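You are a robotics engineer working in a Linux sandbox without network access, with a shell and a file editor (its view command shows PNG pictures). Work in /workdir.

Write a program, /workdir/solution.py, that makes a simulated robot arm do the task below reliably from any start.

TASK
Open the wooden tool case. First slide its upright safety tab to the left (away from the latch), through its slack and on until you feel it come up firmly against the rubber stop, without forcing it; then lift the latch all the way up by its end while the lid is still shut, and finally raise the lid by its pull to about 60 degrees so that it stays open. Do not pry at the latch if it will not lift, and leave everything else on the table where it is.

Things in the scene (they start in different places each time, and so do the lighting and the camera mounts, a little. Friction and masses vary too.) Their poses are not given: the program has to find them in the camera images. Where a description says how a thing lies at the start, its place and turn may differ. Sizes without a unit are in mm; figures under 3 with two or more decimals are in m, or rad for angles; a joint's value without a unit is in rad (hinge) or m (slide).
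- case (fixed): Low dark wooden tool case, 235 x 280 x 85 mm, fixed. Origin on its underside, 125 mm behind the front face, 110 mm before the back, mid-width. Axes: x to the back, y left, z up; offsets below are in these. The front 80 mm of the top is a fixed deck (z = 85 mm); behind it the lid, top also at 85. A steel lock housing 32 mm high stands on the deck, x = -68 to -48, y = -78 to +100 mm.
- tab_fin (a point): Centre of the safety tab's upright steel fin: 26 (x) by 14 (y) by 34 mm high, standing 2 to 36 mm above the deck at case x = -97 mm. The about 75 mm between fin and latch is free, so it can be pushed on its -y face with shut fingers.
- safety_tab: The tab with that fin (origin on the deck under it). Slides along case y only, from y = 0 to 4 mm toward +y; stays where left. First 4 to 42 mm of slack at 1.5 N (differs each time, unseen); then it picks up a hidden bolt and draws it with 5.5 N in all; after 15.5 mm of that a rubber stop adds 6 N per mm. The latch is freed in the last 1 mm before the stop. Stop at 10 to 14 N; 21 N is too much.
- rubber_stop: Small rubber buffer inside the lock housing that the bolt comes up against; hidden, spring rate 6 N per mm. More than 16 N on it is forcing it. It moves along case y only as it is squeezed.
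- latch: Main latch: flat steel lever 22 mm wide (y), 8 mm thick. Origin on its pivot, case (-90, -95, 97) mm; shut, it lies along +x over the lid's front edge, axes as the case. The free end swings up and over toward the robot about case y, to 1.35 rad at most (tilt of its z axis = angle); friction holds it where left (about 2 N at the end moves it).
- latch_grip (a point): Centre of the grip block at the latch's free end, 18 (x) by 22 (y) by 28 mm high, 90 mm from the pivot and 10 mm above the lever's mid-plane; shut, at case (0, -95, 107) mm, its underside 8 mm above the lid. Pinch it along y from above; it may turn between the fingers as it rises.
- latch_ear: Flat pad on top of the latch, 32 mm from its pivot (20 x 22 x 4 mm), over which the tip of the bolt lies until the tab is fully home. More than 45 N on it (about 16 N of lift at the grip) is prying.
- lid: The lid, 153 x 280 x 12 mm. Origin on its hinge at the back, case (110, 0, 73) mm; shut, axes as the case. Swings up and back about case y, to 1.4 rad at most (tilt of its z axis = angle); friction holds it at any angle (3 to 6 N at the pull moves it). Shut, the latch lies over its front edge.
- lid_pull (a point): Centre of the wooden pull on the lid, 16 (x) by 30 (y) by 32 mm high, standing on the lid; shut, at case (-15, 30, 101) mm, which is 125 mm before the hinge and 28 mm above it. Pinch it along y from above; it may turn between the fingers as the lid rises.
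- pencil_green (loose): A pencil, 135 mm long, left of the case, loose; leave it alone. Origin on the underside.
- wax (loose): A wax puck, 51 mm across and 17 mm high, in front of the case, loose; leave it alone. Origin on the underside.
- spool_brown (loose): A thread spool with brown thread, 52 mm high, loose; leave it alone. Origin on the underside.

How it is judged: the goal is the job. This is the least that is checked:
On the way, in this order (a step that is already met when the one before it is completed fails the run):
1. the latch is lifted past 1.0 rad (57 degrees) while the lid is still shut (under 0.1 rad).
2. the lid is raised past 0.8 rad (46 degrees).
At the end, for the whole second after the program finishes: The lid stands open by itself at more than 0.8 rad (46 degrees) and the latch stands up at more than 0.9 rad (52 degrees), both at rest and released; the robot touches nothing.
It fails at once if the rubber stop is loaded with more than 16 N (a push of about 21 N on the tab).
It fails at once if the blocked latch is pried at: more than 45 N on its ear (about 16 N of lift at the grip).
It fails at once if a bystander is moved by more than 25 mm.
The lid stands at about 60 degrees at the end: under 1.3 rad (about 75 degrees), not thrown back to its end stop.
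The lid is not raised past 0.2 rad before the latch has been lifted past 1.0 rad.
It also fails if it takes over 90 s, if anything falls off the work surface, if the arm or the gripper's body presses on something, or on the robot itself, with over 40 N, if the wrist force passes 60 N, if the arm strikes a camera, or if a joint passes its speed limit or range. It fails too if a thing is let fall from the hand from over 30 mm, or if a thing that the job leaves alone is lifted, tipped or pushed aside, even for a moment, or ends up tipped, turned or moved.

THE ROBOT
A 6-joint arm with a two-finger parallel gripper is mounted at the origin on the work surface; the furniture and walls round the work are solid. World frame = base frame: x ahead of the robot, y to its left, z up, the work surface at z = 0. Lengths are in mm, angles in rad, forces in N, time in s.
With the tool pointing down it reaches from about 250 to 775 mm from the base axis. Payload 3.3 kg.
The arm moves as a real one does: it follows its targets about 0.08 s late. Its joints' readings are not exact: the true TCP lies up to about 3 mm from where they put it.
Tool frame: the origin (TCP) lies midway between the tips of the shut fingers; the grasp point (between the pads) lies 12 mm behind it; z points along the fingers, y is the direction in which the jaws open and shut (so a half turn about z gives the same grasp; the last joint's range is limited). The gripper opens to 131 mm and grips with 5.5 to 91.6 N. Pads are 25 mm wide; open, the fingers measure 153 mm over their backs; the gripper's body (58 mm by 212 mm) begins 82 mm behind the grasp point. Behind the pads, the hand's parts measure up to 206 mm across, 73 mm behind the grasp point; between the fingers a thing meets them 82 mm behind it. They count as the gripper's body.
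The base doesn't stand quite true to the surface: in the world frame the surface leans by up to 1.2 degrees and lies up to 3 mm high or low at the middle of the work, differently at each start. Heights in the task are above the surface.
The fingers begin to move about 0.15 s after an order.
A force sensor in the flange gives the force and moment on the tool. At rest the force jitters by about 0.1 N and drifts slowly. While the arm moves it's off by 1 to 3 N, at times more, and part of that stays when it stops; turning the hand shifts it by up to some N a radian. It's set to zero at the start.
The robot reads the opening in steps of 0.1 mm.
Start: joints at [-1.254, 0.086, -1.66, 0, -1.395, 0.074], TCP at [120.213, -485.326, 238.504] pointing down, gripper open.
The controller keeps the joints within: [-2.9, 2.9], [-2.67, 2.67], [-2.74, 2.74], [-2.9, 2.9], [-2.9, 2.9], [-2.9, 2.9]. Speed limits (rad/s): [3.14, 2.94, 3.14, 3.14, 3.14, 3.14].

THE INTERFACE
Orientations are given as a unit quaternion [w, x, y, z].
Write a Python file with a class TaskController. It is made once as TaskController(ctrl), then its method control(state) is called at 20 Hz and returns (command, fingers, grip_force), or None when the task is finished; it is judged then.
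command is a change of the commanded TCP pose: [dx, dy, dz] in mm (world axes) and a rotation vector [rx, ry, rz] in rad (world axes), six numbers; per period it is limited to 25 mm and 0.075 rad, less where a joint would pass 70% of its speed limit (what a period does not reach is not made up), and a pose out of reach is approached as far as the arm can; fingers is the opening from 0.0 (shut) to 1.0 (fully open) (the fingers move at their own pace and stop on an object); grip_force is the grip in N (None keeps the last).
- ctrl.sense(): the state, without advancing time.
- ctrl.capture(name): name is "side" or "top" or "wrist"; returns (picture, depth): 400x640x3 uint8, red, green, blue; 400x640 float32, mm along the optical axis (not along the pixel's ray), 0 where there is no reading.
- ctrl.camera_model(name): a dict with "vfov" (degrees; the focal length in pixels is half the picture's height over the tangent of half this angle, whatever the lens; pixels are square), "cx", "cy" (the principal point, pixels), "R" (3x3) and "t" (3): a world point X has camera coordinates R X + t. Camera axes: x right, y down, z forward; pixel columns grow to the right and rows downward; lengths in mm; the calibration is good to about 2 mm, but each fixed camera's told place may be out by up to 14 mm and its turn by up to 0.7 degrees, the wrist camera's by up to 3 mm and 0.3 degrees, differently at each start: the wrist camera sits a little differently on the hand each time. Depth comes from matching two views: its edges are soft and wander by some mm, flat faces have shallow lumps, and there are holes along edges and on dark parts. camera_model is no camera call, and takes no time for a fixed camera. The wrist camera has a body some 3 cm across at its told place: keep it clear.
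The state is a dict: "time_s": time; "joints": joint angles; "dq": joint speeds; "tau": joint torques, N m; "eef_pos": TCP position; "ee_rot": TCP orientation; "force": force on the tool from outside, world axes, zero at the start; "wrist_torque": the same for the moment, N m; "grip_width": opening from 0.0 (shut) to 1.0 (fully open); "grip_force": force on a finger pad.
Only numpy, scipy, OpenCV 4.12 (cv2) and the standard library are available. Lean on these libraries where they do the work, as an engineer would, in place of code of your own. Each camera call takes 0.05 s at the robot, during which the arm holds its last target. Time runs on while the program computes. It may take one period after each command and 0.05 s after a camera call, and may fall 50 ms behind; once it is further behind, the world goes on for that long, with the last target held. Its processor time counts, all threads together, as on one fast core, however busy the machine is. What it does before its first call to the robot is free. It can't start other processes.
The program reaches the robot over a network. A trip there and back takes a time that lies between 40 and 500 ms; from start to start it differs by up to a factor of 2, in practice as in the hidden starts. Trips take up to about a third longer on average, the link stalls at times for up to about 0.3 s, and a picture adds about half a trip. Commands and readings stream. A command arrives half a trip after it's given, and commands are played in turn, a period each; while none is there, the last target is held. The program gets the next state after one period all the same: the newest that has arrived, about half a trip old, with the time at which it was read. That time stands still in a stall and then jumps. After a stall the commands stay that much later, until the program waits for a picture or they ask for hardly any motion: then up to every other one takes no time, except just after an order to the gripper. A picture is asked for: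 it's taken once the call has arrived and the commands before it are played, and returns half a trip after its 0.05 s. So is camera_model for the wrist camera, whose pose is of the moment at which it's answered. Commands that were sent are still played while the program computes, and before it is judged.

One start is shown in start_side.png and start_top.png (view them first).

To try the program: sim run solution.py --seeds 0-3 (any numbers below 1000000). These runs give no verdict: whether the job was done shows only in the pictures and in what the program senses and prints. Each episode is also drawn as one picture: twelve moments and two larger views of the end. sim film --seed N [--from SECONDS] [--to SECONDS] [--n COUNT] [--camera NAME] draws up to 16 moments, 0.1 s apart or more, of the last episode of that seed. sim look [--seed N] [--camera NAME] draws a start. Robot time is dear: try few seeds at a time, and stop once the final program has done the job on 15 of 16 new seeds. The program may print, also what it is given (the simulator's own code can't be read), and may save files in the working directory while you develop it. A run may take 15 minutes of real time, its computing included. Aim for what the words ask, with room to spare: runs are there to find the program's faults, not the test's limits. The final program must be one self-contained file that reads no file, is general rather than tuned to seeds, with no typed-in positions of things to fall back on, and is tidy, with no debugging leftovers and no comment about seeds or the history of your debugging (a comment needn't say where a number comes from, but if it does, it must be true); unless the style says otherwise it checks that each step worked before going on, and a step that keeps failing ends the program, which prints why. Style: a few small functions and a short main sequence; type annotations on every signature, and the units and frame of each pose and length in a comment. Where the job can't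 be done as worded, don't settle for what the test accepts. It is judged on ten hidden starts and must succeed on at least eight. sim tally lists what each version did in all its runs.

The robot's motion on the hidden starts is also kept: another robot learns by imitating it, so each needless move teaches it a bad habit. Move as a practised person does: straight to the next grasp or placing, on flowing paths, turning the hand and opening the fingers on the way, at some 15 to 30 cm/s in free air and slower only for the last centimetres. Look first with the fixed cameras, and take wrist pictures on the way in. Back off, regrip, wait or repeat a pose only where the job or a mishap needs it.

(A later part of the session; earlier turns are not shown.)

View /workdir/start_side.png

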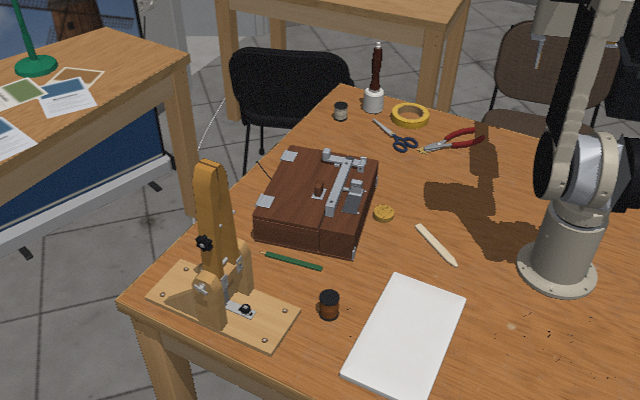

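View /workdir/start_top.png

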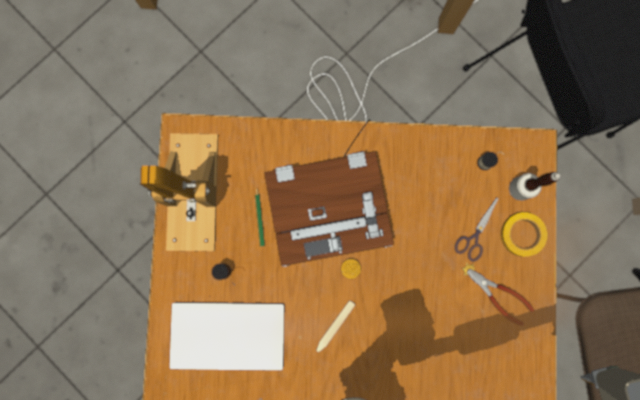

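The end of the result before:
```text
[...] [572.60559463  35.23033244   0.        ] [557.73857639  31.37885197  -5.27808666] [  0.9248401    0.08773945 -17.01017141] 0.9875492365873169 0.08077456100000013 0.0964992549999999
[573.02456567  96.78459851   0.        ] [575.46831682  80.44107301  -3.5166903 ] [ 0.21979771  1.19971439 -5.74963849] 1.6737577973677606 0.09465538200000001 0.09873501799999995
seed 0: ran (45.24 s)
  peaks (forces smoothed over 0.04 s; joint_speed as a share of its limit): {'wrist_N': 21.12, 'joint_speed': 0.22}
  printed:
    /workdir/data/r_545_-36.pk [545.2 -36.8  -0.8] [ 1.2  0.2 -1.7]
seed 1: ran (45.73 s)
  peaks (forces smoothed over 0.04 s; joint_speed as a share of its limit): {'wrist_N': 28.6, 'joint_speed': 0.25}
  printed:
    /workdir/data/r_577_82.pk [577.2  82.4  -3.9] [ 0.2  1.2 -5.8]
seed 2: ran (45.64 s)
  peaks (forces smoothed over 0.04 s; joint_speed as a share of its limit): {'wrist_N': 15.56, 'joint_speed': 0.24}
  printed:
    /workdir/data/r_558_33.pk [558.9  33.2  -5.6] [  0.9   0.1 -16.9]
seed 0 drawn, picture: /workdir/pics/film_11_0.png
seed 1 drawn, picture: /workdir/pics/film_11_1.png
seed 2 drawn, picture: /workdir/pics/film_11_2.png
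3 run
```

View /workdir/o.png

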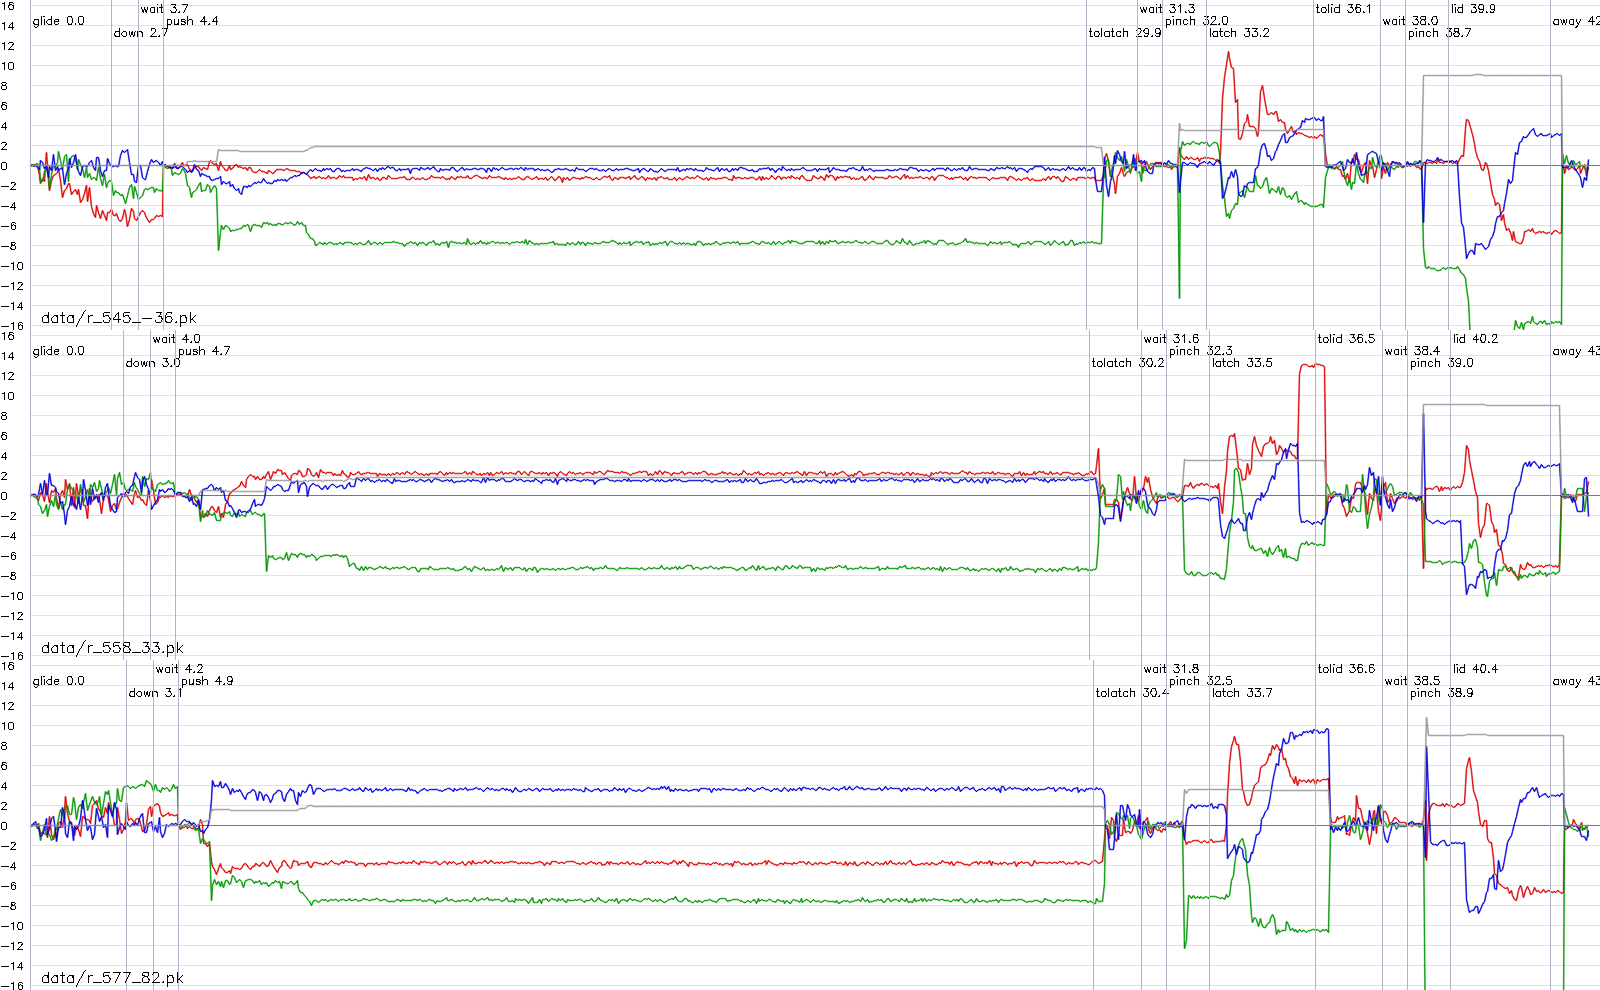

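```bash
cd /workdir; cat > tb.py <<'E'
import pickle,sys,numpy as np
np.set_printoptions(precision=2,suppress=True,linewidth=200,floatmode='fixed')
L,P,*_=pickle.load(open(sys.argv[1],'rb'))
for l in L[::int(sys.argv[4]) if len(sys.argv)>4 else 1]:
    if float(sys.argv[2])<=l['t']<=float(sys.argv[3]): print(f"{l['t']:.2f} {l['ph'][-14:]:14}",l['cmd'],l['pos'],l['f'],f"{l['w']:.1f} {l['gf']:.1f}")
print([(p[0],p[2]['time_s'],p[2]['eef_pos'],p[2]['dq']) for p in P])
E
python3 tb.py data/r_545_-36.pk 2.3 9.6;python3 tb.py data/r_545_-36.pk 29.5 44 2
```

View /workdir/pics/film_11_0.png

```text
2.30 glide          [-132.81  -67.20  192.36] [-184.43 -134.81  201.23] [-4.75 -0.27  0.71] 0.5 0.0
2.36 glide          [-126.87  -58.86  191.40] [-175.06 -121.81  199.78] [-5.38 -1.35 -0.55] 0.5 0.0
2.40 glide          [-121.91  -51.91  190.60] [-168.34 -112.52  198.79] [-4.59 -2.07 -1.14] 0.5 0.0
2.45 glide          [-117.95  -46.34  189.96] [-160.29 -101.37  197.61] [-5.07 -0.96 -0.58] 0.5 0.0
2.50 glide          [-114.97  -42.17  189.48] [-152.30  -90.21  196.39] [-5.51 -2.28 -0.54] 0.5 0.0
2.56 glide          [-112.99  -39.39  189.16] [-143.21  -77.50  194.91] [-4.76 -1.84  0.67] 0.5 0.0
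2.58 glide          [-112.00  -38.00  189.00] [-139.53  -72.36  194.32] [-4.78 -1.56  0.11] 0.5 0.0
2.66 down           [-103.34  -34.08  188.60] [-121.81  -55.19  194.13] [-4.43 -1.62 -0.18] 0.5 0.0
3.00 down           [-102.87  -33.21  185.49] [-104.42  -34.22  190.74] [-5.01 -3.01 -0.10] 0.5 0.0
3.07 down           [-102.19  -31.96  180.79] [-104.39  -34.23  190.77] [-5.10 -2.54 -0.07] 0.5 0.0
3.12 down           [-101.36  -30.43  174.49] [-104.26  -34.23  190.89] [-4.85 -2.72 -0.14] 0.5 0.0
3.16 down           [-100.43  -28.72  166.56] [-104.12  -34.23  190.90] [-5.41 -2.71 -0.18] 0.5 0.0
3.22 down           [-99.57 -27.14 158.03] [-103.31  -34.28  190.34] [-5.68 -3.07  0.91] 0.5 0.0
3.27 down           [-98.85 -25.81 149.45] [-101.61  -34.36  189.15] [-5.35 -2.91  1.42] 0.5 0.0
3.31 down           [-98.25 -24.70 140.83] [-99.82 -34.11 187.04] [-4.47 -3.59  1.22] 0.5 0.0
3.34 down           [-97.77 -23.83 132.17] [-98.72 -33.63 184.10] [-4.77 -3.84  1.36] 0.5 0.0
3.42 down           [-97.41 -23.17 123.49] [-97.66 -31.20 173.25] [-6.13 -3.01  1.51] 0.5 0.0
3.47 down           [-97.18 -22.74 115.34] [-97.52 -29.27 164.11] [-5.42 -2.29  0.21] 0.5 0.0
3.51 down           [-97.06 -22.53 108.80] [-97.39 -27.91 156.32] [-4.39 -1.99 -0.98] 0.5 0.0
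3.55 down           [-97.02 -22.44 103.90] [-97.13 -26.80 148.70] [-4.69 -3.37 -0.97] 0.5 0.0
3.61 down           [-97.00 -22.41 100.63] [-96.62 -25.57 138.32] [-5.34 -2.12 -1.66] 0.5 0.0
3.64 down           [-97.00 -22.41  99.00] [-96.34 -25.00 132.50] [-5.59 -2.76 -1.74] 0.5 0.0
3.71 wait           [-97.00 -22.41  99.00] [-96.18 -24.22 121.82] [-5.15 -3.44 -0.05] 0.5 0.0
3.77 wait           [-97.00 -22.41  99.00] [-96.02 -23.76 113.37] [-4.76 -3.23 -0.02] 0.5 0.0
3.81 wait           [-97.00 -22.41  99.00] [-96.16 -23.46 108.16] [-4.58 -3.01 -1.22] 0.5 0.0
3.87 wait           [-97.00 -22.41  99.00] [-96.71 -23.03 102.55] [-4.79 -2.49 -1.44] 0.5 0.0
3.92 wait           [-97.00 -22.41  99.00] [-97.08 -22.81  99.84] [-5.09 -2.37 -1.47] 0.5 0.0
3.96 wait           [-97.00 -22.41  99.00] [-97.18 -22.72  98.90] [-5.41 -2.45 -0.66] 0.5 0.0
4.02 wait           [-97.00 -22.41  99.00] [-97.01 -22.70  98.84] [-5.79 -2.32  0.02] 0.5 0.0
4.07 wait           [-97.00 -22.41  99.00] [-96.99 -22.71  98.83] [-5.43 -2.28  0.56] 0.5 0.0
4.11 wait           [-97.00 -22.41  99.00] [-96.99 -22.68  98.83] [-5.40 -2.27  0.24] 0.5 0.0
4.16 wait           [-97.00 -22.41  99.00] [-96.99 -22.71  98.83] [-5.40 -2.79  0.31] 0.5 0.0
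4.22 wait           [-97.00 -22.41  99.00] [-96.98 -22.65  98.83] [-5.02 -2.40  0.49] 0.5 0.0
4.27 wait           [-97.00 -22.41  99.00] [-96.99 -22.55  98.81] [-5.16 -2.52  0.24] 0.5 0.0
4.31 wait           [-97.00 -22.41  99.00] [-96.98 -22.54  98.81] [-5.10 -2.51 -0.09] 0.5 0.0
4.35 wait           [-97.00 -22.41  99.00] [-96.98 -22.53  98.81] [-5.18 -2.62  0.34] 0.5 0.0
4.42 push           [-97.00 -21.41  99.00] [-97.00 -22.53  98.80] [0.00 0.00 0.00] 0.5 0.0
4.46 push           [-97.00 -20.41  99.00] [-96.99 -22.54  98.82] [-0.14 -0.22  0.04] 0.5 0.0
4.51 push           [-97.00 -19.41  99.00] [-97.00 -22.53  98.81] [-0.11 -0.32 -0.15] 0.5 0.0
4.57 push           [-97.00 -18.41  99.00] [-96.98 -22.53  98.82] [-0.08 -0.23 -0.26] 0.5 0.0
4.62 push           [-97.00 -17.41  99.00] [-96.93 -22.54  98.95] [-0.32 -0.45 -0.24] 0.5 0.0
4.67 push           [-97.00 -16.41  99.00] [-96.90 -22.50  99.12] [-0.22 -1.04 -0.36] 0.5 0.0
4.71 push           [-97.00 -15.41  99.00] [-96.94 -22.16  99.20] [-0.26 -0.77  0.20] 0.5 0.0
4.76 push           [-97.00 -14.41  99.00] [-97.05 -21.35  99.23] [-0.17 -0.81 -0.37] 0.5 0.0
4.81 push           [-97.00 -13.41  99.00] [-97.07 -20.31  99.29] [-0.37 -0.91 -0.37] 0.5 0.0
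4.87 push           [-97.00 -12.41  99.00] [-97.07 -19.01  99.36] [-0.08 -0.86 -0.13] 0.5 0.0
4.92 push           [-97.00 -11.41  99.00] [-97.05 -17.88  99.39] [ 0.23 -0.31 -0.12] 0.5 0.0
4.97 push           [-97.00 -10.41  99.00] [-97.03 -16.78  99.41] [-0.02 -0.50 -0.21] 0.5 0.0
5.02 push           [-97.00  -9.41  99.00] [-97.03 -15.68  99.43] [-0.09 -0.82 -0.45] 0.5 0.0
5.06 push           [-97.00  -8.41  99.00] [-97.02 -14.84  99.42] [ 0.00 -2.08 -0.79] 0.5 0.8
5.12 push           [-97.00  -7.41  99.00] [-97.03 -13.68  99.42] [-0.42 -2.29 -0.58] 0.5 0.8
5.17 push           [-97.00  -6.41  99.00] [-97.03 -12.66  99.43] [-0.58 -3.20 -0.77] 0.5 0.8
5.21 push           [-97.00  -5.41  99.00] [-97.01 -11.82  99.39] [-0.64 -2.73 -0.57] 0.5 0.8
5.23 push           [-97.00  -4.41  99.00] [-97.01 -11.32  99.39] [-0.26 -2.63  0.03] 0.5 0.8
5.29 push           [-97.00  -3.41  99.00] [-97.03 -10.11  99.37] [-0.18 -2.47 -0.48] 0.5 0.8
5.37 push           [-97.00  -2.41  99.00] [-97.01  -8.58  99.38] [-0.18 -2.08 -0.58] 0.5 0.8
5.41 push           [-97.00  -1.41  99.00] [-97.04  -7.73  99.37] [-0.42 -1.77 -1.17] 0.5 0.8
5.46 push           [-97.00  -0.41  99.00] [-97.06  -6.72  99.34] [-0.51 -2.62 -0.84] 0.5 0.8
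5.51 push           [-97.00   0.59  99.00] [-97.04  -5.73  99.36] [-0.25 -2.56 -0.98] 0.5 0.8
5.57 push           [-97.00   1.59  99.00] [-97.06  -4.54  99.34] [-0.33 -2.58 -1.06] 0.5 0.8
5.62 push           [-97.00   2.59  99.00] [-97.04  -3.53  99.36] [-0.44 -1.93 -1.15] 0.5 0.8
5.67 push           [-97.00   3.59  99.00] [-97.05  -2.55  99.36] [ 0.39 -2.19 -1.13] 0.5 0.8
5.71 push           [-97.00   4.59  99.00] [-97.05  -1.70  99.35] [ 0.42 -2.80 -1.47] 0.5 0.8
5.77 push           [-97.00   5.59  99.00] [-97.05  -0.53  99.37] [ 0.20 -2.34 -1.57] 0.5 0.8
5.82 push           [-97.00   6.59  99.00] [-97.04   0.45  99.37] [ 0.00 -2.09 -1.47] 0.5 0.8
5.87 push           [-97.00   7.59  99.00] [-97.05   1.46  99.37] [ 0.10 -2.34 -1.37] 0.5 0.8
5.90 push           [-97.00   8.59  99.00] [-97.07   2.02  99.37] [-0.58 -8.51 -1.32] 0.5 3.1
5.97 push           [-97.00   9.59  99.00] [-97.09   3.19  99.37] [ 0.37 -6.79 -1.14] 0.5 2.9
6.02 push           [-97.00  10.59  99.00] [-97.09   4.10  99.36] [-0.07 -6.02 -1.91] 0.5 2.8
6.04 push           [-97.00  11.59  99.00] [-97.06   4.58  99.36] [-0.27 -6.43 -1.69] 0.5 2.8
6.12 push           [-97.00  12.59  99.00] [-97.08   6.04  99.33] [-0.53 -6.09 -1.87] 0.5 2.9
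6.16 push           [-97.00  13.59  99.00] [-97.09   6.88  99.35] [-0.52 -6.17 -1.84] 0.5 2.8
6.20 push           [-97.00  14.59  99.00] [-97.08   7.69  99.33] [-0.05 -6.39 -1.70] 0.5 2.8
6.26 push           [-97.00  14.96  99.00] [-97.10   8.85  99.32] [-0.44 -6.69 -2.14] 0.5 2.8
6.32 push           [-97.00  14.96  99.00] [-97.09  10.02  99.32] [-0.32 -6.58 -1.95] 0.5 2.8
6.37 push           [-97.00  14.96  99.00] [-97.11  11.04  99.30] [-0.02 -6.53 -2.31] 0.5 2.8
6.40 push           [-97.00  14.96  99.00] [-97.12  11.69  99.30] [ 0.06 -6.50 -2.53] 0.5 2.8
6.47 push           [-97.00  14.96  99.00] [-97.11  13.02  99.30] [-0.26 -6.44 -2.30] 0.5 2.8
6.52 push           [-97.00  14.97  99.00] [-97.11  13.86  99.29] [-0.13 -6.34 -2.76] 0.5 2.7
6.57 push           [-97.00  15.43  99.00] [-97.10  14.32  99.28] [-0.28 -6.31 -2.95] 0.5 2.7
6.60 push           [-97.00  15.59  99.00] [-97.08  14.43  99.27] [-0.38 -6.06 -2.16] 0.5 2.7
6.67 push           [-97.00  15.60  99.00] [-97.11  14.46  99.24] [-0.27 -6.13 -2.14] 0.5 2.7
6.71 push           [-97.00  15.62  99.00] [-97.09  14.44  99.27] [-0.52 -5.92 -2.29] 0.5 2.7
6.77 push           [-97.00  15.62  99.00] [-97.07  14.45  99.28] [-0.26 -6.08 -2.06] 0.5 2.7
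6.81 push           [-97.00  15.62  99.00] [-97.09  14.49  99.27] [-0.22 -6.68 -2.13] 0.5 2.8
6.86 push           [-97.00  15.85  99.00] [-97.10  14.69  99.25] [-0.61 -6.05 -1.93] 0.5 2.7
6.92 push           [-97.00  16.09  99.00] [-97.08  14.91  99.27] [-0.73 -5.92 -1.79] 0.5 2.7
6.97 push           [-97.00  16.16  99.00] [-97.10  14.99  99.24] [-0.76 -6.00 -1.85] 0.5 2.7
7.01 push           [-97.00  16.19  99.00] [-97.08  15.03  99.27] [-0.51 -6.05 -1.70] 0.5 2.7
7.05 push           [-97.00  16.19  99.00] [-97.08  15.02  99.26] [-0.47 -6.04 -1.75] 0.5 2.7
7.12 push           [-97.00  16.19  99.00] [-97.10  15.04  99.25] [-0.61 -6.22 -1.75] 0.5 2.8
7.17 push           [-97.00  16.41  99.00] [-97.09  15.21  99.26] [-0.60 -5.76 -1.37] 0.5 2.7
7.21 push           [-97.00  16.56  99.00] [-97.08  15.36  99.26] [-0.79 -5.84 -1.67] 0.5 2.7
7.27 push           [-97.00  16.73  99.00] [-97.09  15.52  99.24] [-0.88 -5.71 -1.87] 0.5 2.7
7.32 push           [-97.00  16.74  99.00] [-97.08  15.56  99.25] [-0.54 -5.93 -1.78] 0.5 2.7
7.33 push           [-97.00  16.76  99.00] [-97.08  15.56  99.25] [-0.62 -5.80 -1.89] 0.5 2.7
7.42 push           [-97.00  16.78  99.00] [-97.08  15.61  99.25] [-0.82 -6.01 -1.87] 0.5 2.7
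7.46 push           [-97.00  16.91  99.00] [-97.09  15.73  99.24] [-0.70 -5.93 -1.57] 0.5 2.7
7.52 push           [-97.00  17.08  99.00] [-97.08  15.92  99.24] [-0.42 -6.03 -1.62] 0.5 2.7
7.57 push           [-97.00  17.25  99.00] [-97.07  16.06  99.24] [-0.44 -5.84 -1.49] 0.5 2.7
7.61 push           [-97.00  17.31  99.00] [-97.08  16.11  99.23] [-0.45 -5.80 -1.60] 0.5 2.7
7.65 push           [-97.00  17.32  99.00] [-97.07  16.15  99.25] [-0.45 -5.97 -1.45] 0.5 2.7
7.70 push           [-97.00  17.35  99.00] [-97.07  16.17  99.25] [-0.51 -5.94 -1.50] 0.5 2.7
7.73 push           [-97.00  17.42  99.00] [-97.08  16.20  99.23] [-0.43 -5.72 -1.43] 0.5 2.7
7.81 push           [-97.00  17.60  99.00] [-97.07  16.42  99.23] [-0.37 -5.88 -1.63] 0.5 2.7
7.85 push           [-97.00  17.73  99.00] [-97.07  16.55  99.23] [-0.49 -5.89 -1.41] 0.5 2.7
7.91 push           [-97.00  17.87  99.00] [-97.07  16.67  99.24] [-0.57 -5.79 -1.29] 0.5 2.7
7.96 push           [-97.00  17.88  99.00] [-97.06  16.70  99.24] [-0.60 -5.90 -1.27] 0.5 2.7
8.02 push           [-97.00  17.90  99.00] [-97.07  16.74  99.22] [-0.54 -6.07 -1.08] 0.5 2.7
8.07 push           [-97.00  18.01  99.00] [-97.07  16.82  99.22] [-0.66 -5.84 -1.14] 0.5 2.7
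8.09 push           [-97.00  18.11  99.00] [-97.06  16.89  99.23] [-0.61 -5.66 -1.06] 0.5 2.7
8.16 push           [-97.00  18.25  99.00] [-97.07  17.07  99.22] [-0.70 -5.95 -1.07] 0.5 2.7
8.21 push           [-97.00  18.40  99.00] [-97.06  17.19  99.22] [-0.84 -5.75 -0.78] 0.5 2.7
8.25 push           [-97.00  18.41  99.00] [-97.07  17.25  99.21] [-0.73 -6.06 -0.73] 0.5 2.7
8.32 push           [-97.00  18.46  99.00] [-97.08  17.30  99.20] [-0.82 -6.03 -0.82] 0.5 2.8
8.37 push           [-97.00  18.46  99.00] [-97.08  17.37  99.21] [-0.94 -6.71 -0.92] 0.5 3.0
8.40 push           [-97.00  18.46  99.00] [-97.07  17.40  99.22] [-1.05 -6.94 -0.70] 0.5 3.1
8.47 push           [-97.00  18.48  99.00] [-97.07  17.54  99.20] [-1.35 -7.38 -0.48] 0.5 3.4
8.51 push           [-97.00  18.55  99.00] [-97.06  17.62  99.21] [-1.22 -7.37 -0.64] 0.5 3.5
8.57 push           [-97.00  18.55  99.00] [-97.09  17.64  99.19] [-1.11 -7.65 -0.46] 0.5 3.6
8.62 push           [-97.00  18.55  99.00] [-97.06  17.67  99.21] [-1.39 -8.08 -0.40] 0.5 3.6
8.67 push           [-97.00  18.55  99.00] [-97.08  17.66  99.21] [-1.29 -8.00 -0.53] 0.5 3.6
8.70 push           [-97.00  18.55  99.00] [-97.08  17.67  99.21] [-1.12 -7.75 -0.55] 0.5 3.6
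8.75 push           [-97.00  18.55  99.00] [-97.06  17.68  99.21] [-1.32 -7.83 -0.64] 0.5 3.6
8.81 push           [-97.00  18.55  99.00] [-97.06  17.66  99.20] [-1.25 -7.91 -0.38] 0.5 3.6
8.87 push           [-97.00  18.55  99.00] [-97.08  17.68  99.21] [-1.33 -7.77 -0.58] 0.5 3.6
8.91 push           [-97.00  18.55  99.00] [-97.07  17.66  99.21] [-1.31 -7.93 -0.40] 0.5 3.6
8.96 push           [-97.00  18.55  99.00] [-97.06  17.67  99.21] [-1.03 -7.77 -0.41] 0.5 3.6
8.99 push           [-97.00  18.55  99.00] [-97.07  17.66  99.21] [-1.31 -7.72 -0.39] 0.5 3.6
9.07 push           [-97.00  18.55  99.00] [-97.08  17.67  99.19] [-1.26 -7.87 -0.66] 0.5 3.6
9.12 push           [-97.00  18.55  99.00] [-97.07  17.66  99.20] [-1.27 -7.93 -0.64] 0.5 3.6
9.17 push           [-97.00  18.55  99.00] [-97.07  17.67  99.21] [-1.30 -7.81 -0.41] 0.5 3.6
9.22 push           [-97.00  18.55  99.00] [-97.06  17.67  99.21] [-1.31 -7.98 -0.35] 0.5 3.6
9.27 push           [-97.00  18.55  99.00] [-97.07  17.66  99.20] [-1.06 -7.75 -0.38] 0.5 3.6
9.32 push           [-97.00  18.55  99.00] [-97.06  17.67  99.21] [-1.29 -7.84 -0.64] 0.5 3.6
9.37 push           [-97.00  18.55  99.00] [-97.08  17.66  99.20] [-1.07 -7.91 -0.59] 0.5 3.6
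9.42 push           [-97.00  18.55  99.00] [-97.06  17.67  99.21] [-1.24 -7.79 -0.61] 0.5 3.6
9.45 push           [-97.00  18.55  99.00] [-97.07  17.66  99.21] [-1.25 -7.80 -0.60] 0.5 3.6
9.45 push           [-97.00  18.55  99.00] [-97.07  17.66  99.21] [-1.25 -7.80 -0.60] 0.5 3.6
9.54 push           [-97.00  18.55  99.00] [-97.06  17.67  99.21] [-1.27 -7.77 -0.57] 0.5 3.6
9.60 push           [-97.00  18.55  99.00] [-97.06  17.67  99.21] [-1.25 -7.82 -0.39] 0.5 3.6
[('top', 0.3917, array([ 120.18, -485.10,  238.07]), array([-0.00, -0.00, -0.00, -0.00,  0.00, -0.00])), ('wrist', 2.9667, array([440.44, -71.71, 189.63]), array([-0.00,  0.01,  0.01,  0.00, -0.00, -0.00]))]
29.50 push           [-97.00  18.62  99.00] [-97.07  17.66  99.21] [-1.31 -7.53 -0.25] 0.5 3.6
29.62 push           [-97.00  18.62  99.00] [-97.08  17.67  99.20] [-1.53 -7.83 -0.42] 0.5 3.6
29.71 push           [-97.00  18.62  99.00] [-97.08  17.67  99.20] [-1.27 -7.79 -0.29] 0.5 3.6
29.81 push           [-97.00  18.62  99.00] [-97.07  17.66  99.20] [-1.29 -7.64 -0.27] 0.5 3.6
29.91 tolatch        [-97.00  17.14  99.72] [-97.08  17.67  99.20] [-1.26 -7.73 -0.63] 0.5 3.6
30.02 tolatch        [-97.00  11.17 105.31] [-97.07  17.66  99.20] [-1.39 -7.78 -0.53] 0.5 3.6
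30.10 tolatch        [-97.00   5.21 118.83] [-97.07  17.66  99.20] [-1.24 -7.85 -0.30] 0.5 3.6
30.15 tolatch        [-96.30   1.04 137.72] [-97.05  17.67  99.25] [-1.60 -7.84 -2.62] 0.5 3.5
30.15 tolatch        [-87.28  -9.53 150.71] [-97.05  17.67  99.25] [-1.60 -7.84 -2.62] 0.5 3.5
30.42 tolatch        [-74.39 -22.79 156.46] [-97.29   9.67 110.71] [ 0.67 -1.08  0.78] 0.5 0.0
30.50 tolatch        [-60.70 -36.34 158.87] [-97.58   7.94 114.52] [ 0.33  0.60 -3.19] 0.5 0.0
30.60 tolatch        [-46.77 -49.86 159.50] [-98.71   3.49 129.97] [-1.02 -0.17 -0.91] 0.5 0.0
30.69 tolatch        [-32.87 -63.28 157.72] [-91.80  -3.43 147.34] [-2.82  1.25  0.19] 0.5 0.0
30.80 tolatch        [-19.65 -76.03 151.60] [-76.73 -16.89 160.23] [-0.82  0.46  1.00] 13.2 0.0
30.89 tolatch        [ -8.83 -86.47 139.53] [-64.29 -29.53 163.04] [-0.91 -0.02  0.16] 33.3 0.0
31.01 tolatch        [ -2.39 -92.69 122.43] [-48.64 -45.45 163.19] [-0.73  0.57 -0.39] 44.9 0.0
31.11 tolatch        [ -0.34 -94.67 107.88] [-34.57 -58.90 162.03] [-0.52 -0.83 -0.03] 45.9 0.0
31.22 tolatch        [ -0.01 -94.99  99.65] [-21.25 -72.71 156.77] [ 0.54 -0.26  1.02] 45.9 0.0
31.32 wait           [ -0.00 -95.00  98.00] [-10.17 -83.58 145.69] [ 1.21 -0.90  0.38] 46.1 0.0
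31.40 wait           [ -0.00 -95.00  98.00] [ -3.72 -89.82 131.94] [ 0.10 -1.62  0.50] 46.1 0.0
31.52 wait           [ -0.00 -95.00  98.00] [  1.55 -93.65 113.99] [-0.08 -0.54  0.49] 46.1 0.0
31.61 wait           [ -0.00 -95.00  98.00] [  1.15 -94.05 103.89] [-0.14 -0.34 -0.73] 46.1 0.0
31.72 wait           [ -0.00 -95.00  98.00] [ -0.07 -94.32  99.51] [-0.15  0.13 -0.85] 46.1 0.0
31.82 wait           [ -0.00 -95.00  98.00] [  0.21 -94.58  99.53] [ 0.29 -0.15  0.14] 46.1 0.0
31.82 wait           [ -0.00 -95.00  98.00] [  0.21 -94.58  99.53] [ 0.29 -0.15  0.14] 46.1 0.0
32.00 pinch          [ -0.00 -95.00  98.00] [  0.41 -94.83  99.55] [0.00 0.00 0.00] 46.1 0.0
32.11 pinch          [  0.00 -95.00  98.00] [  0.32 -95.10  99.25] [-0.10  0.01  0.03] 46.1 0.0
32.21 pinch          [  0.00 -95.00  98.00] [  0.21 -95.20  98.85] [-0.14 -0.18  0.14] 46.1 0.0
32.32 pinch          [  0.00 -95.00  98.00] [  0.14 -95.23  98.63] [-0.11 -0.14  0.01] 46.1 0.0
32.38 pinch          [  0.00 -95.00  98.00] [  0.14 -95.25  98.57] [-0.27 -0.01 -0.10] 39.5 0.0
32.51 pinch          [  0.00 -95.00  98.00] [  0.22 -96.60  98.67] [ 1.05  1.31 -1.63] 22.0 7.0
32.59 pinch          [  0.00 -95.00  98.00] [  0.20 -96.58  98.65] [0.53 1.94 0.27] 22.0 7.0
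32.72 pinch          [  0.00 -95.00  98.00] [  0.21 -96.58  98.64] [0.54 2.13 0.00] 22.0 7.0
32.82 pinch          [  0.00 -95.00  98.00] [  0.20 -96.60  98.65] [0.72 2.22 0.19] 22.0 7.0
32.91 pinch          [  0.00 -95.00  98.00] [  0.19 -96.58  98.63] [0.59 2.16 0.08] 22.0 7.0
33.01 pinch          [  0.00 -95.00  98.00] [  0.21 -96.58  98.65] [0.35 2.07 0.11] 22.0 7.0
33.12 pinch          [  0.00 -95.00  98.00] [  0.19 -96.58  98.63] [0.69 2.25 0.29] 22.0 7.0
33.21 latch          [ -0.05 -95.00  98.36] [  0.21 -96.58  98.65] [0.68 2.32 0.19] 22.0 7.0
33.32 latch          [ -0.34 -95.00 100.15] [  0.20 -96.59  98.64] [0.61 1.87 0.36] 22.0 7.0
33.38 latch          [ -0.94 -95.00 103.35] [  0.21 -96.59  98.67] [ 0.65  2.22 -0.05] 22.0 7.0
33.51 latch          [ -2.01 -95.00 107.93] [  0.21 -96.59  98.65] [0.52 2.17 0.44] 22.0 7.0
33.60 latch          [ -3.76 -95.00 113.83] [  0.20 -96.51  98.64] [1.27 0.08 0.29] 22.0 7.0
33.72 latch          [ -6.19 -95.00 120.27] [ -0.26 -96.39 100.78] [ 8.71 -3.35 -2.93] 22.0 7.0
33.82 latch          [ -9.09 -95.00 126.51] [ -1.35 -96.32 105.23] [11.31 -4.86 -1.26] 22.0 7.0
33.92 latch          [-12.46 -95.00 132.51] [ -3.20 -96.27 111.07] [ 9.73 -4.59 -0.64] 22.0 7.0
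34.02 latch          [-16.27 -95.00 138.23] [ -5.63 -96.23 117.91] [ 6.21 -3.89 -0.46] 22.0 7.0
34.12 latch          [-20.51 -95.00 143.65] [ -8.41 -96.19 124.97] [ 2.63 -2.75 -2.89] 22.1 7.0
34.22 latch          [-25.14 -95.00 148.74] [-11.54 -96.12 131.84] [ 3.19 -2.57 -3.05] 22.1 7.0
34.30 latch          [-30.15 -95.00 153.46] [-14.73 -96.06 137.44] [ 4.40 -2.44 -2.21] 22.1 7.0
34.39 latch          [-35.49 -95.00 157.79] [-18.56 -96.01 143.12] [ 3.84 -2.61 -1.76] 22.1 7.0
34.39 latch          [-41.15 -95.00 161.70] [-18.56 -96.01 143.12] [ 3.84 -2.61 -1.76] 22.1 7.0
34.62 latch          [-47.09 -95.00 165.17] [-28.43 -95.89 153.99] [ 2.83 -2.01 -0.21] 22.1 7.0
34.72 latch          [-53.28 -95.00 168.19] [-29.79 -95.86 155.20] [ 7.40 -2.36  1.49] 22.1 7.0
34.82 latch          [-59.67 -95.00 170.73] [-34.03 -95.83 158.33] [ 6.67 -1.55  2.12] 22.1 7.0
34.92 latch          [-66.24 -95.00 172.77] [-40.24 -95.76 162.50] [ 5.01 -1.77  0.87] 22.1 7.0
35.01 latch          [-72.76 -95.00 174.29] [-45.91 -95.71 165.79] [ 5.21 -2.35  0.49] 22.1 7.0
35.12 latch          [-78.12 -95.00 175.16] [-52.68 -95.67 169.04] [ 5.34 -2.70  1.38] 22.1 7.0
35.22 latch          [-82.08 -95.00 175.59] [-59.17 -95.66 171.51] [ 4.33 -2.11  2.04] 22.1 7.0
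35.32 latch          [-84.61 -95.00 175.77] [-65.96 -95.61 173.53] [ 4.20 -2.25  2.94] 22.1 7.0
35.42 latch          [-85.70 -95.00 175.83] [-72.91 -95.57 175.01] [ 3.52 -3.10  2.26] 22.1 7.0
35.52 latch          [-85.70 -95.00 175.83] [-78.59 -95.53 175.88] [ 3.59 -3.05  2.75] 22.1 7.0
35.61 latch          [-85.70 -95.00 175.83] [-82.22 -95.53 176.26] [ 3.20 -3.00  2.99] 22.1 7.0
35.72 latch          [-85.70 -95.00 175.83] [-84.78 -95.53 176.43] [ 3.05 -2.63  3.41] 22.1 7.0
35.80 latch          [-85.70 -95.00 175.83] [-85.56 -95.49 176.45] [ 3.17 -3.50  3.71] 22.1 7.0
35.91 latch          [-85.70 -95.00 175.83] [-85.61 -95.49 176.45] [ 2.99 -3.98  4.21] 22.1 7.0
36.01 latch          [-85.70 -95.00 175.83] [-85.60 -95.47 176.45] [ 2.87 -3.91  4.58] 22.1 7.0
36.12 latch          [-85.70 -95.00 175.83] [-85.62 -95.48 176.45] [ 2.88 -4.10  4.67] 22.1 7.0
36.22 tolid          [-85.70 -95.00 175.83] [-85.62 -95.47 176.44] [ 2.83 -4.12  4.80] 22.1 7.0
36.32 tolid          [-85.70 -95.00 175.83] [-85.62 -95.48 176.45] [ 2.89 -4.01  4.66] 22.1 7.0
36.41 tolid          [-85.70 -95.00 175.83] [-85.61 -95.46 176.44] [ 2.82 -3.98  4.46] 22.1 7.0
36.52 tolid          [-85.70 -95.00 175.83] [-86.12 -95.08 176.25] [ 1.19 -1.24 -0.18] 24.8 0.0
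36.61 tolid          [-85.70 -95.00 175.83] [-87.29 -94.12 175.59] [-0.22  0.01 -0.20] 41.9 0.0
36.72 tolid          [-80.87 -94.81 176.88] [-87.42 -94.11 175.46] [-0.40 -0.22  0.02] 52.7 0.0
36.82 tolid          [-69.75 -92.74 179.13] [-87.38 -94.12 175.51] [-0.19 -0.27  0.01] 53.9 0.0
36.92 tolid          [-54.16 -84.46 181.70] [-87.39 -94.11 175.50] [-0.48 -0.05  0.33] 54.0 0.0
37.01 tolid          [-41.55 -69.86 182.92] [-84.55 -94.53 176.37] [-1.07 -0.42 -0.59] 54.0 0.0
37.10 tolid          [-33.28 -52.33 182.86] [-73.19 -93.49 179.39] [-0.89 -2.08  0.51] 54.0 0.0
37.21 tolid          [-28.09 -33.65 181.99] [-55.51 -85.44 182.17] [ 0.37 -2.41  0.19] 54.0 0.0
37.31 tolid          [-24.23 -14.91 178.91] [-42.47 -71.55 182.72] [ 1.03 -1.87  0.01] 54.0 0.0
37.40 tolid          [-20.71   2.21 170.63] [-35.21 -55.92 182.39] [ 0.57 -0.89 -0.07] 54.0 0.0
37.48 tolid          [-17.98  15.50 156.87] [-30.62 -40.31 181.87] [-0.73 -1.45 -1.06] 54.0 0.0
37.58 tolid          [-16.25  23.93 139.53] [-27.78 -21.36 180.13] [ 0.21 -0.66 -0.84] 54.0 0.0
37.71 tolid          [-15.34  28.34 120.66] [-22.11   0.46 173.37] [ 0.47 -0.20  1.11] 54.0 0.0
37.81 tolid          [-15.05  29.76 105.89] [-16.90  14.30 161.03] [-0.10  0.70  1.38] 54.0 0.0
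37.92 tolid          [-15.00  29.99  97.65] [-15.89  23.72 141.00] [-0.45 -0.23  1.10] 54.0 0.0
38.00 wait           [-15.00  30.00  96.00] [-15.54  27.41 124.90] [ 0.21  1.03 -0.37] 54.0 0.0
38.08 wait           [-15.00  30.00  96.00] [-15.86  28.85 110.73] [-0.22 -0.27  0.28] 54.0 0.0
38.21 wait           [-15.00  30.00  96.00] [-15.92  29.12  98.11] [ 0.26 -0.57 -0.51] 54.0 0.0
38.30 wait           [-15.00  30.00  96.00] [-15.64  29.18  96.09] [ 0.03 -0.01 -0.26] 54.0 0.0
38.41 wait           [-15.00  30.00  96.00] [-15.29  29.37  96.07] [ 0.19 -0.47  0.29] 54.0 0.0
38.50 wait           [-15.00  30.00  96.00] [-15.12  29.51  96.07] [ 0.05 -0.20  0.16] 54.0 0.0
38.60 wait           [-15.00  30.00  96.00] [-15.01  29.64  96.06] [-0.23 -0.03 -0.09] 54.0 0.0
38.70 pinch          [-15.00  30.00  96.00] [-14.95  29.72  96.06] [0.00 0.00 0.00] 54.0 0.0
38.82 pinch          [-15.00  30.00  96.00] [-14.89  29.76  96.07] [ 0.03  0.18 -0.08] 54.0 0.0
38.91 pinch          [-15.00  30.00  96.00] [-14.86  29.77  96.06] [ 0.08 -0.09  0.09] 54.0 0.0
38.99 pinch          [-15.00  30.00  96.00] [-15.07  29.76  95.89] [-0.23  0.40  0.11] 54.0 0.0
39.10 pinch          [-15.00  30.00  96.00] [-15.24  29.75  95.76] [-0.31  0.32  0.42] 47.6 0.0
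39.21 pinch          [-15.00  30.00  96.00] [-15.21  28.06  95.83] [ 0.23 -8.40 -5.75] 29.9 18.0
39.32 pinch          [-15.00  30.00  96.00] [-15.23  28.08  95.78] [  0.19 -10.34   0.53] 29.9 18.0
39.42 pinch          [-15.00  30.00  96.00] [-15.22  28.07  95.77] [  0.24 -10.31   0.40] 29.9 18.0
39.51 pinch          [-15.00  30.00  96.00] [-15.22  28.08  95.78] [  0.32 -10.34   0.34] 29.9 18.0
39.62 pinch          [-15.00  30.00  96.00] [-15.22  28.08  95.78] [  0.55 -10.54   0.77] 29.9 18.0
39.70 pinch          [-15.00  30.00  96.00] [-15.21  28.07  95.79] [  0.29 -10.49   0.53] 29.9 18.0
39.81 pinch          [-15.00  30.00  96.00] [-15.20  28.08  95.79] [  0.37 -10.45   0.35] 29.9 18.0
39.90 lid            [-14.90  30.00  96.35] [-15.22  28.08  95.78] [  0.50 -10.31   0.27] 29.9 18.0
40.01 lid            [-14.40  30.00  98.09] [-15.22  28.07  95.79] [  0.16 -10.37   0.46] 29.9 18.0
40.10 lid            [-13.42  30.00 101.21] [-15.23  28.07  95.78] [  0.15 -10.31   0.48] 29.9 18.0
40.22 lid            [-11.88  30.00 105.67] [-15.21  28.09  95.82] [  0.55 -10.49  -3.17] 29.9 18.0
40.31 lid            [ -9.62  30.00 111.41] [-15.18  28.09  95.95] [  0.86 -10.92  -6.20] 29.9 18.0
40.40 lid            [ -6.46  30.00 118.34] [-14.91  28.13  97.05] [  4.59 -12.22  -9.33] 29.9 18.0
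40.51 lid            [ -2.32  30.00 126.08] [-13.71  28.24 101.45] [  3.70 -17.52  -8.56] 29.9 18.0
40.60 lid            [  2.38  30.00 133.58] [-12.06  28.32 106.57] [  2.17 -17.94  -8.91] 29.9 18.0
40.71 lid            [  7.58  30.00 140.75] [ -9.22  28.39 113.92] [  0.74 -20.54  -7.94] 29.9 18.0
40.82 lid            [ 13.25  30.00 147.54] [ -4.70  28.49 123.29] [ -0.40 -19.23  -7.89] 29.9 18.0
40.91 lid            [ 19.38  30.00 153.94] [  0.30  28.58 131.96] [  0.29 -19.42  -8.41] 29.9 18.0
41.02 lid            [ 25.92  30.00 159.90] [  6.15  28.65 140.52] [ -0.60 -18.95  -8.16] 29.9 18.0
41.12 lid            [ 32.86  30.00 165.40] [ 11.42  28.71 147.13] [ -2.91 -17.66  -7.13] 29.9 18.0
41.21 lid            [ 40.15  30.00 170.42] [ 16.66  28.77 152.86] [ -4.01 -17.74  -5.86] 29.9 18.0
41.31 lid            [ 47.78  30.00 174.92] [ 23.01  28.83 158.92] [ -3.91 -17.29  -5.16] 29.9 18.0
41.42 lid            [ 55.62  30.00 178.87] [ 30.41  28.89 165.01] [ -4.93 -17.25  -4.51] 29.9 18.0
41.52 lid            [ 62.63  30.00 181.85] [ 37.66  28.93 170.15] [ -6.60 -16.99  -2.85] 29.9 18.0
41.62 lid            [ 68.42  30.00 183.97] [ 45.34  28.97 174.84] [ -6.70 -17.29  -1.81] 29.9 18.0
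41.71 lid            [ 72.92  30.00 185.40] [ 52.61  28.99 178.66] [ -6.65 -17.05  -0.57] 29.9 18.0
41.81 lid            [ 76.06  30.00 186.29] [ 60.01  29.02 181.97] [ -7.78 -16.14   1.05] 29.9 18.0
41.89 lid            [ 77.81  30.00 186.75] [ 65.13  29.03 183.95] [ -7.84 -15.76   2.40] 29.9 18.0
42.00 lid            [ 78.16  30.00 186.84] [ 70.39  29.04 185.75] [ -6.61 -15.88   2.71] 29.9 18.0
42.08 lid            [ 78.16  30.00 186.84] [ 73.34  29.05 186.67] [ -6.46 -15.64   3.09] 29.9 18.0
42.22 lid            [ 78.16  30.00 186.84] [ 76.01  29.06 187.42] [ -6.35 -15.18   3.55] 29.9 18.0
42.30 lid            [ 78.16  30.00 186.84] [ 76.41  29.05 187.53] [ -6.89 -15.84   3.05] 29.9 18.0
42.39 lid            [ 78.16  30.00 186.84] [ 76.40  29.06 187.51] [ -6.70 -15.64   3.06] 29.9 18.0
42.51 lid            [ 78.16  30.00 186.84] [ 76.40  29.06 187.52] [ -6.62 -15.88   2.95] 29.9 18.0
42.60 lid            [ 78.16  30.00 186.84] [ 76.40  29.06 187.51] [ -6.82 -15.99   2.92] 29.9 18.0
42.71 away           [ 78.16  30.00 186.84] [ 76.41  29.07 187.53] [ -6.75 -15.92   3.19] 29.9 18.0
42.80 away           [ 78.16  30.00 186.84] [ 76.39  29.05 187.50] [ -6.68 -15.81   2.99] 29.9 18.0
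42.89 away           [ 78.16  30.00 186.84] [ 76.41  29.06 187.53] [ -6.60 -15.74   3.18] 29.9 18.0
43.00 away           [ 78.16  30.00 186.84] [ 76.40  29.05 187.52] [ -6.75 -15.91   3.11] 29.9 18.0
43.11 away           [ 78.16  30.00 186.84] [ 76.51  30.27 187.44] [-0.88  0.15 -0.28] 37.9 0.0
43.20 away           [ 78.44  30.00 188.51] [ 77.03  30.97 187.74] [-0.45  0.16 -0.22] 51.2 0.0
43.30 away           [ 79.83  30.00 196.84] [ 77.89  31.03 187.79] [-0.15 -0.25  0.43] 53.6 0.0
43.42 away           [ 82.33  30.00 211.84] [ 78.42  31.04 187.41] [-0.51  0.05 -0.44] 54.0 0.0
43.50 away           [ 85.39  30.00 230.18] [ 78.74  31.07 188.23] [-0.09  0.32 -1.06] 54.0 0.0
43.59 away           [ 87.33  30.00 241.84] [ 78.99  31.24 194.26] [-0.35 -0.06 -2.24] 54.0 0.0
43.72 away           [ 88.16  30.00 246.84] [ 82.26  31.14 212.75] [-1.01 -0.56 -1.51] 54.0 0.0
[('top', 0.3917, array([ 120.18, -485.10,  238.07]), array([-0.00, -0.00, -0.00, -0.00,  0.00, -0.00])), ('wrist', 2.9667, array([440.44, -71.71, 189.63]), array([-0.00,  0.01,  0.01,  0.00, -0.00, -0.00]))]
```

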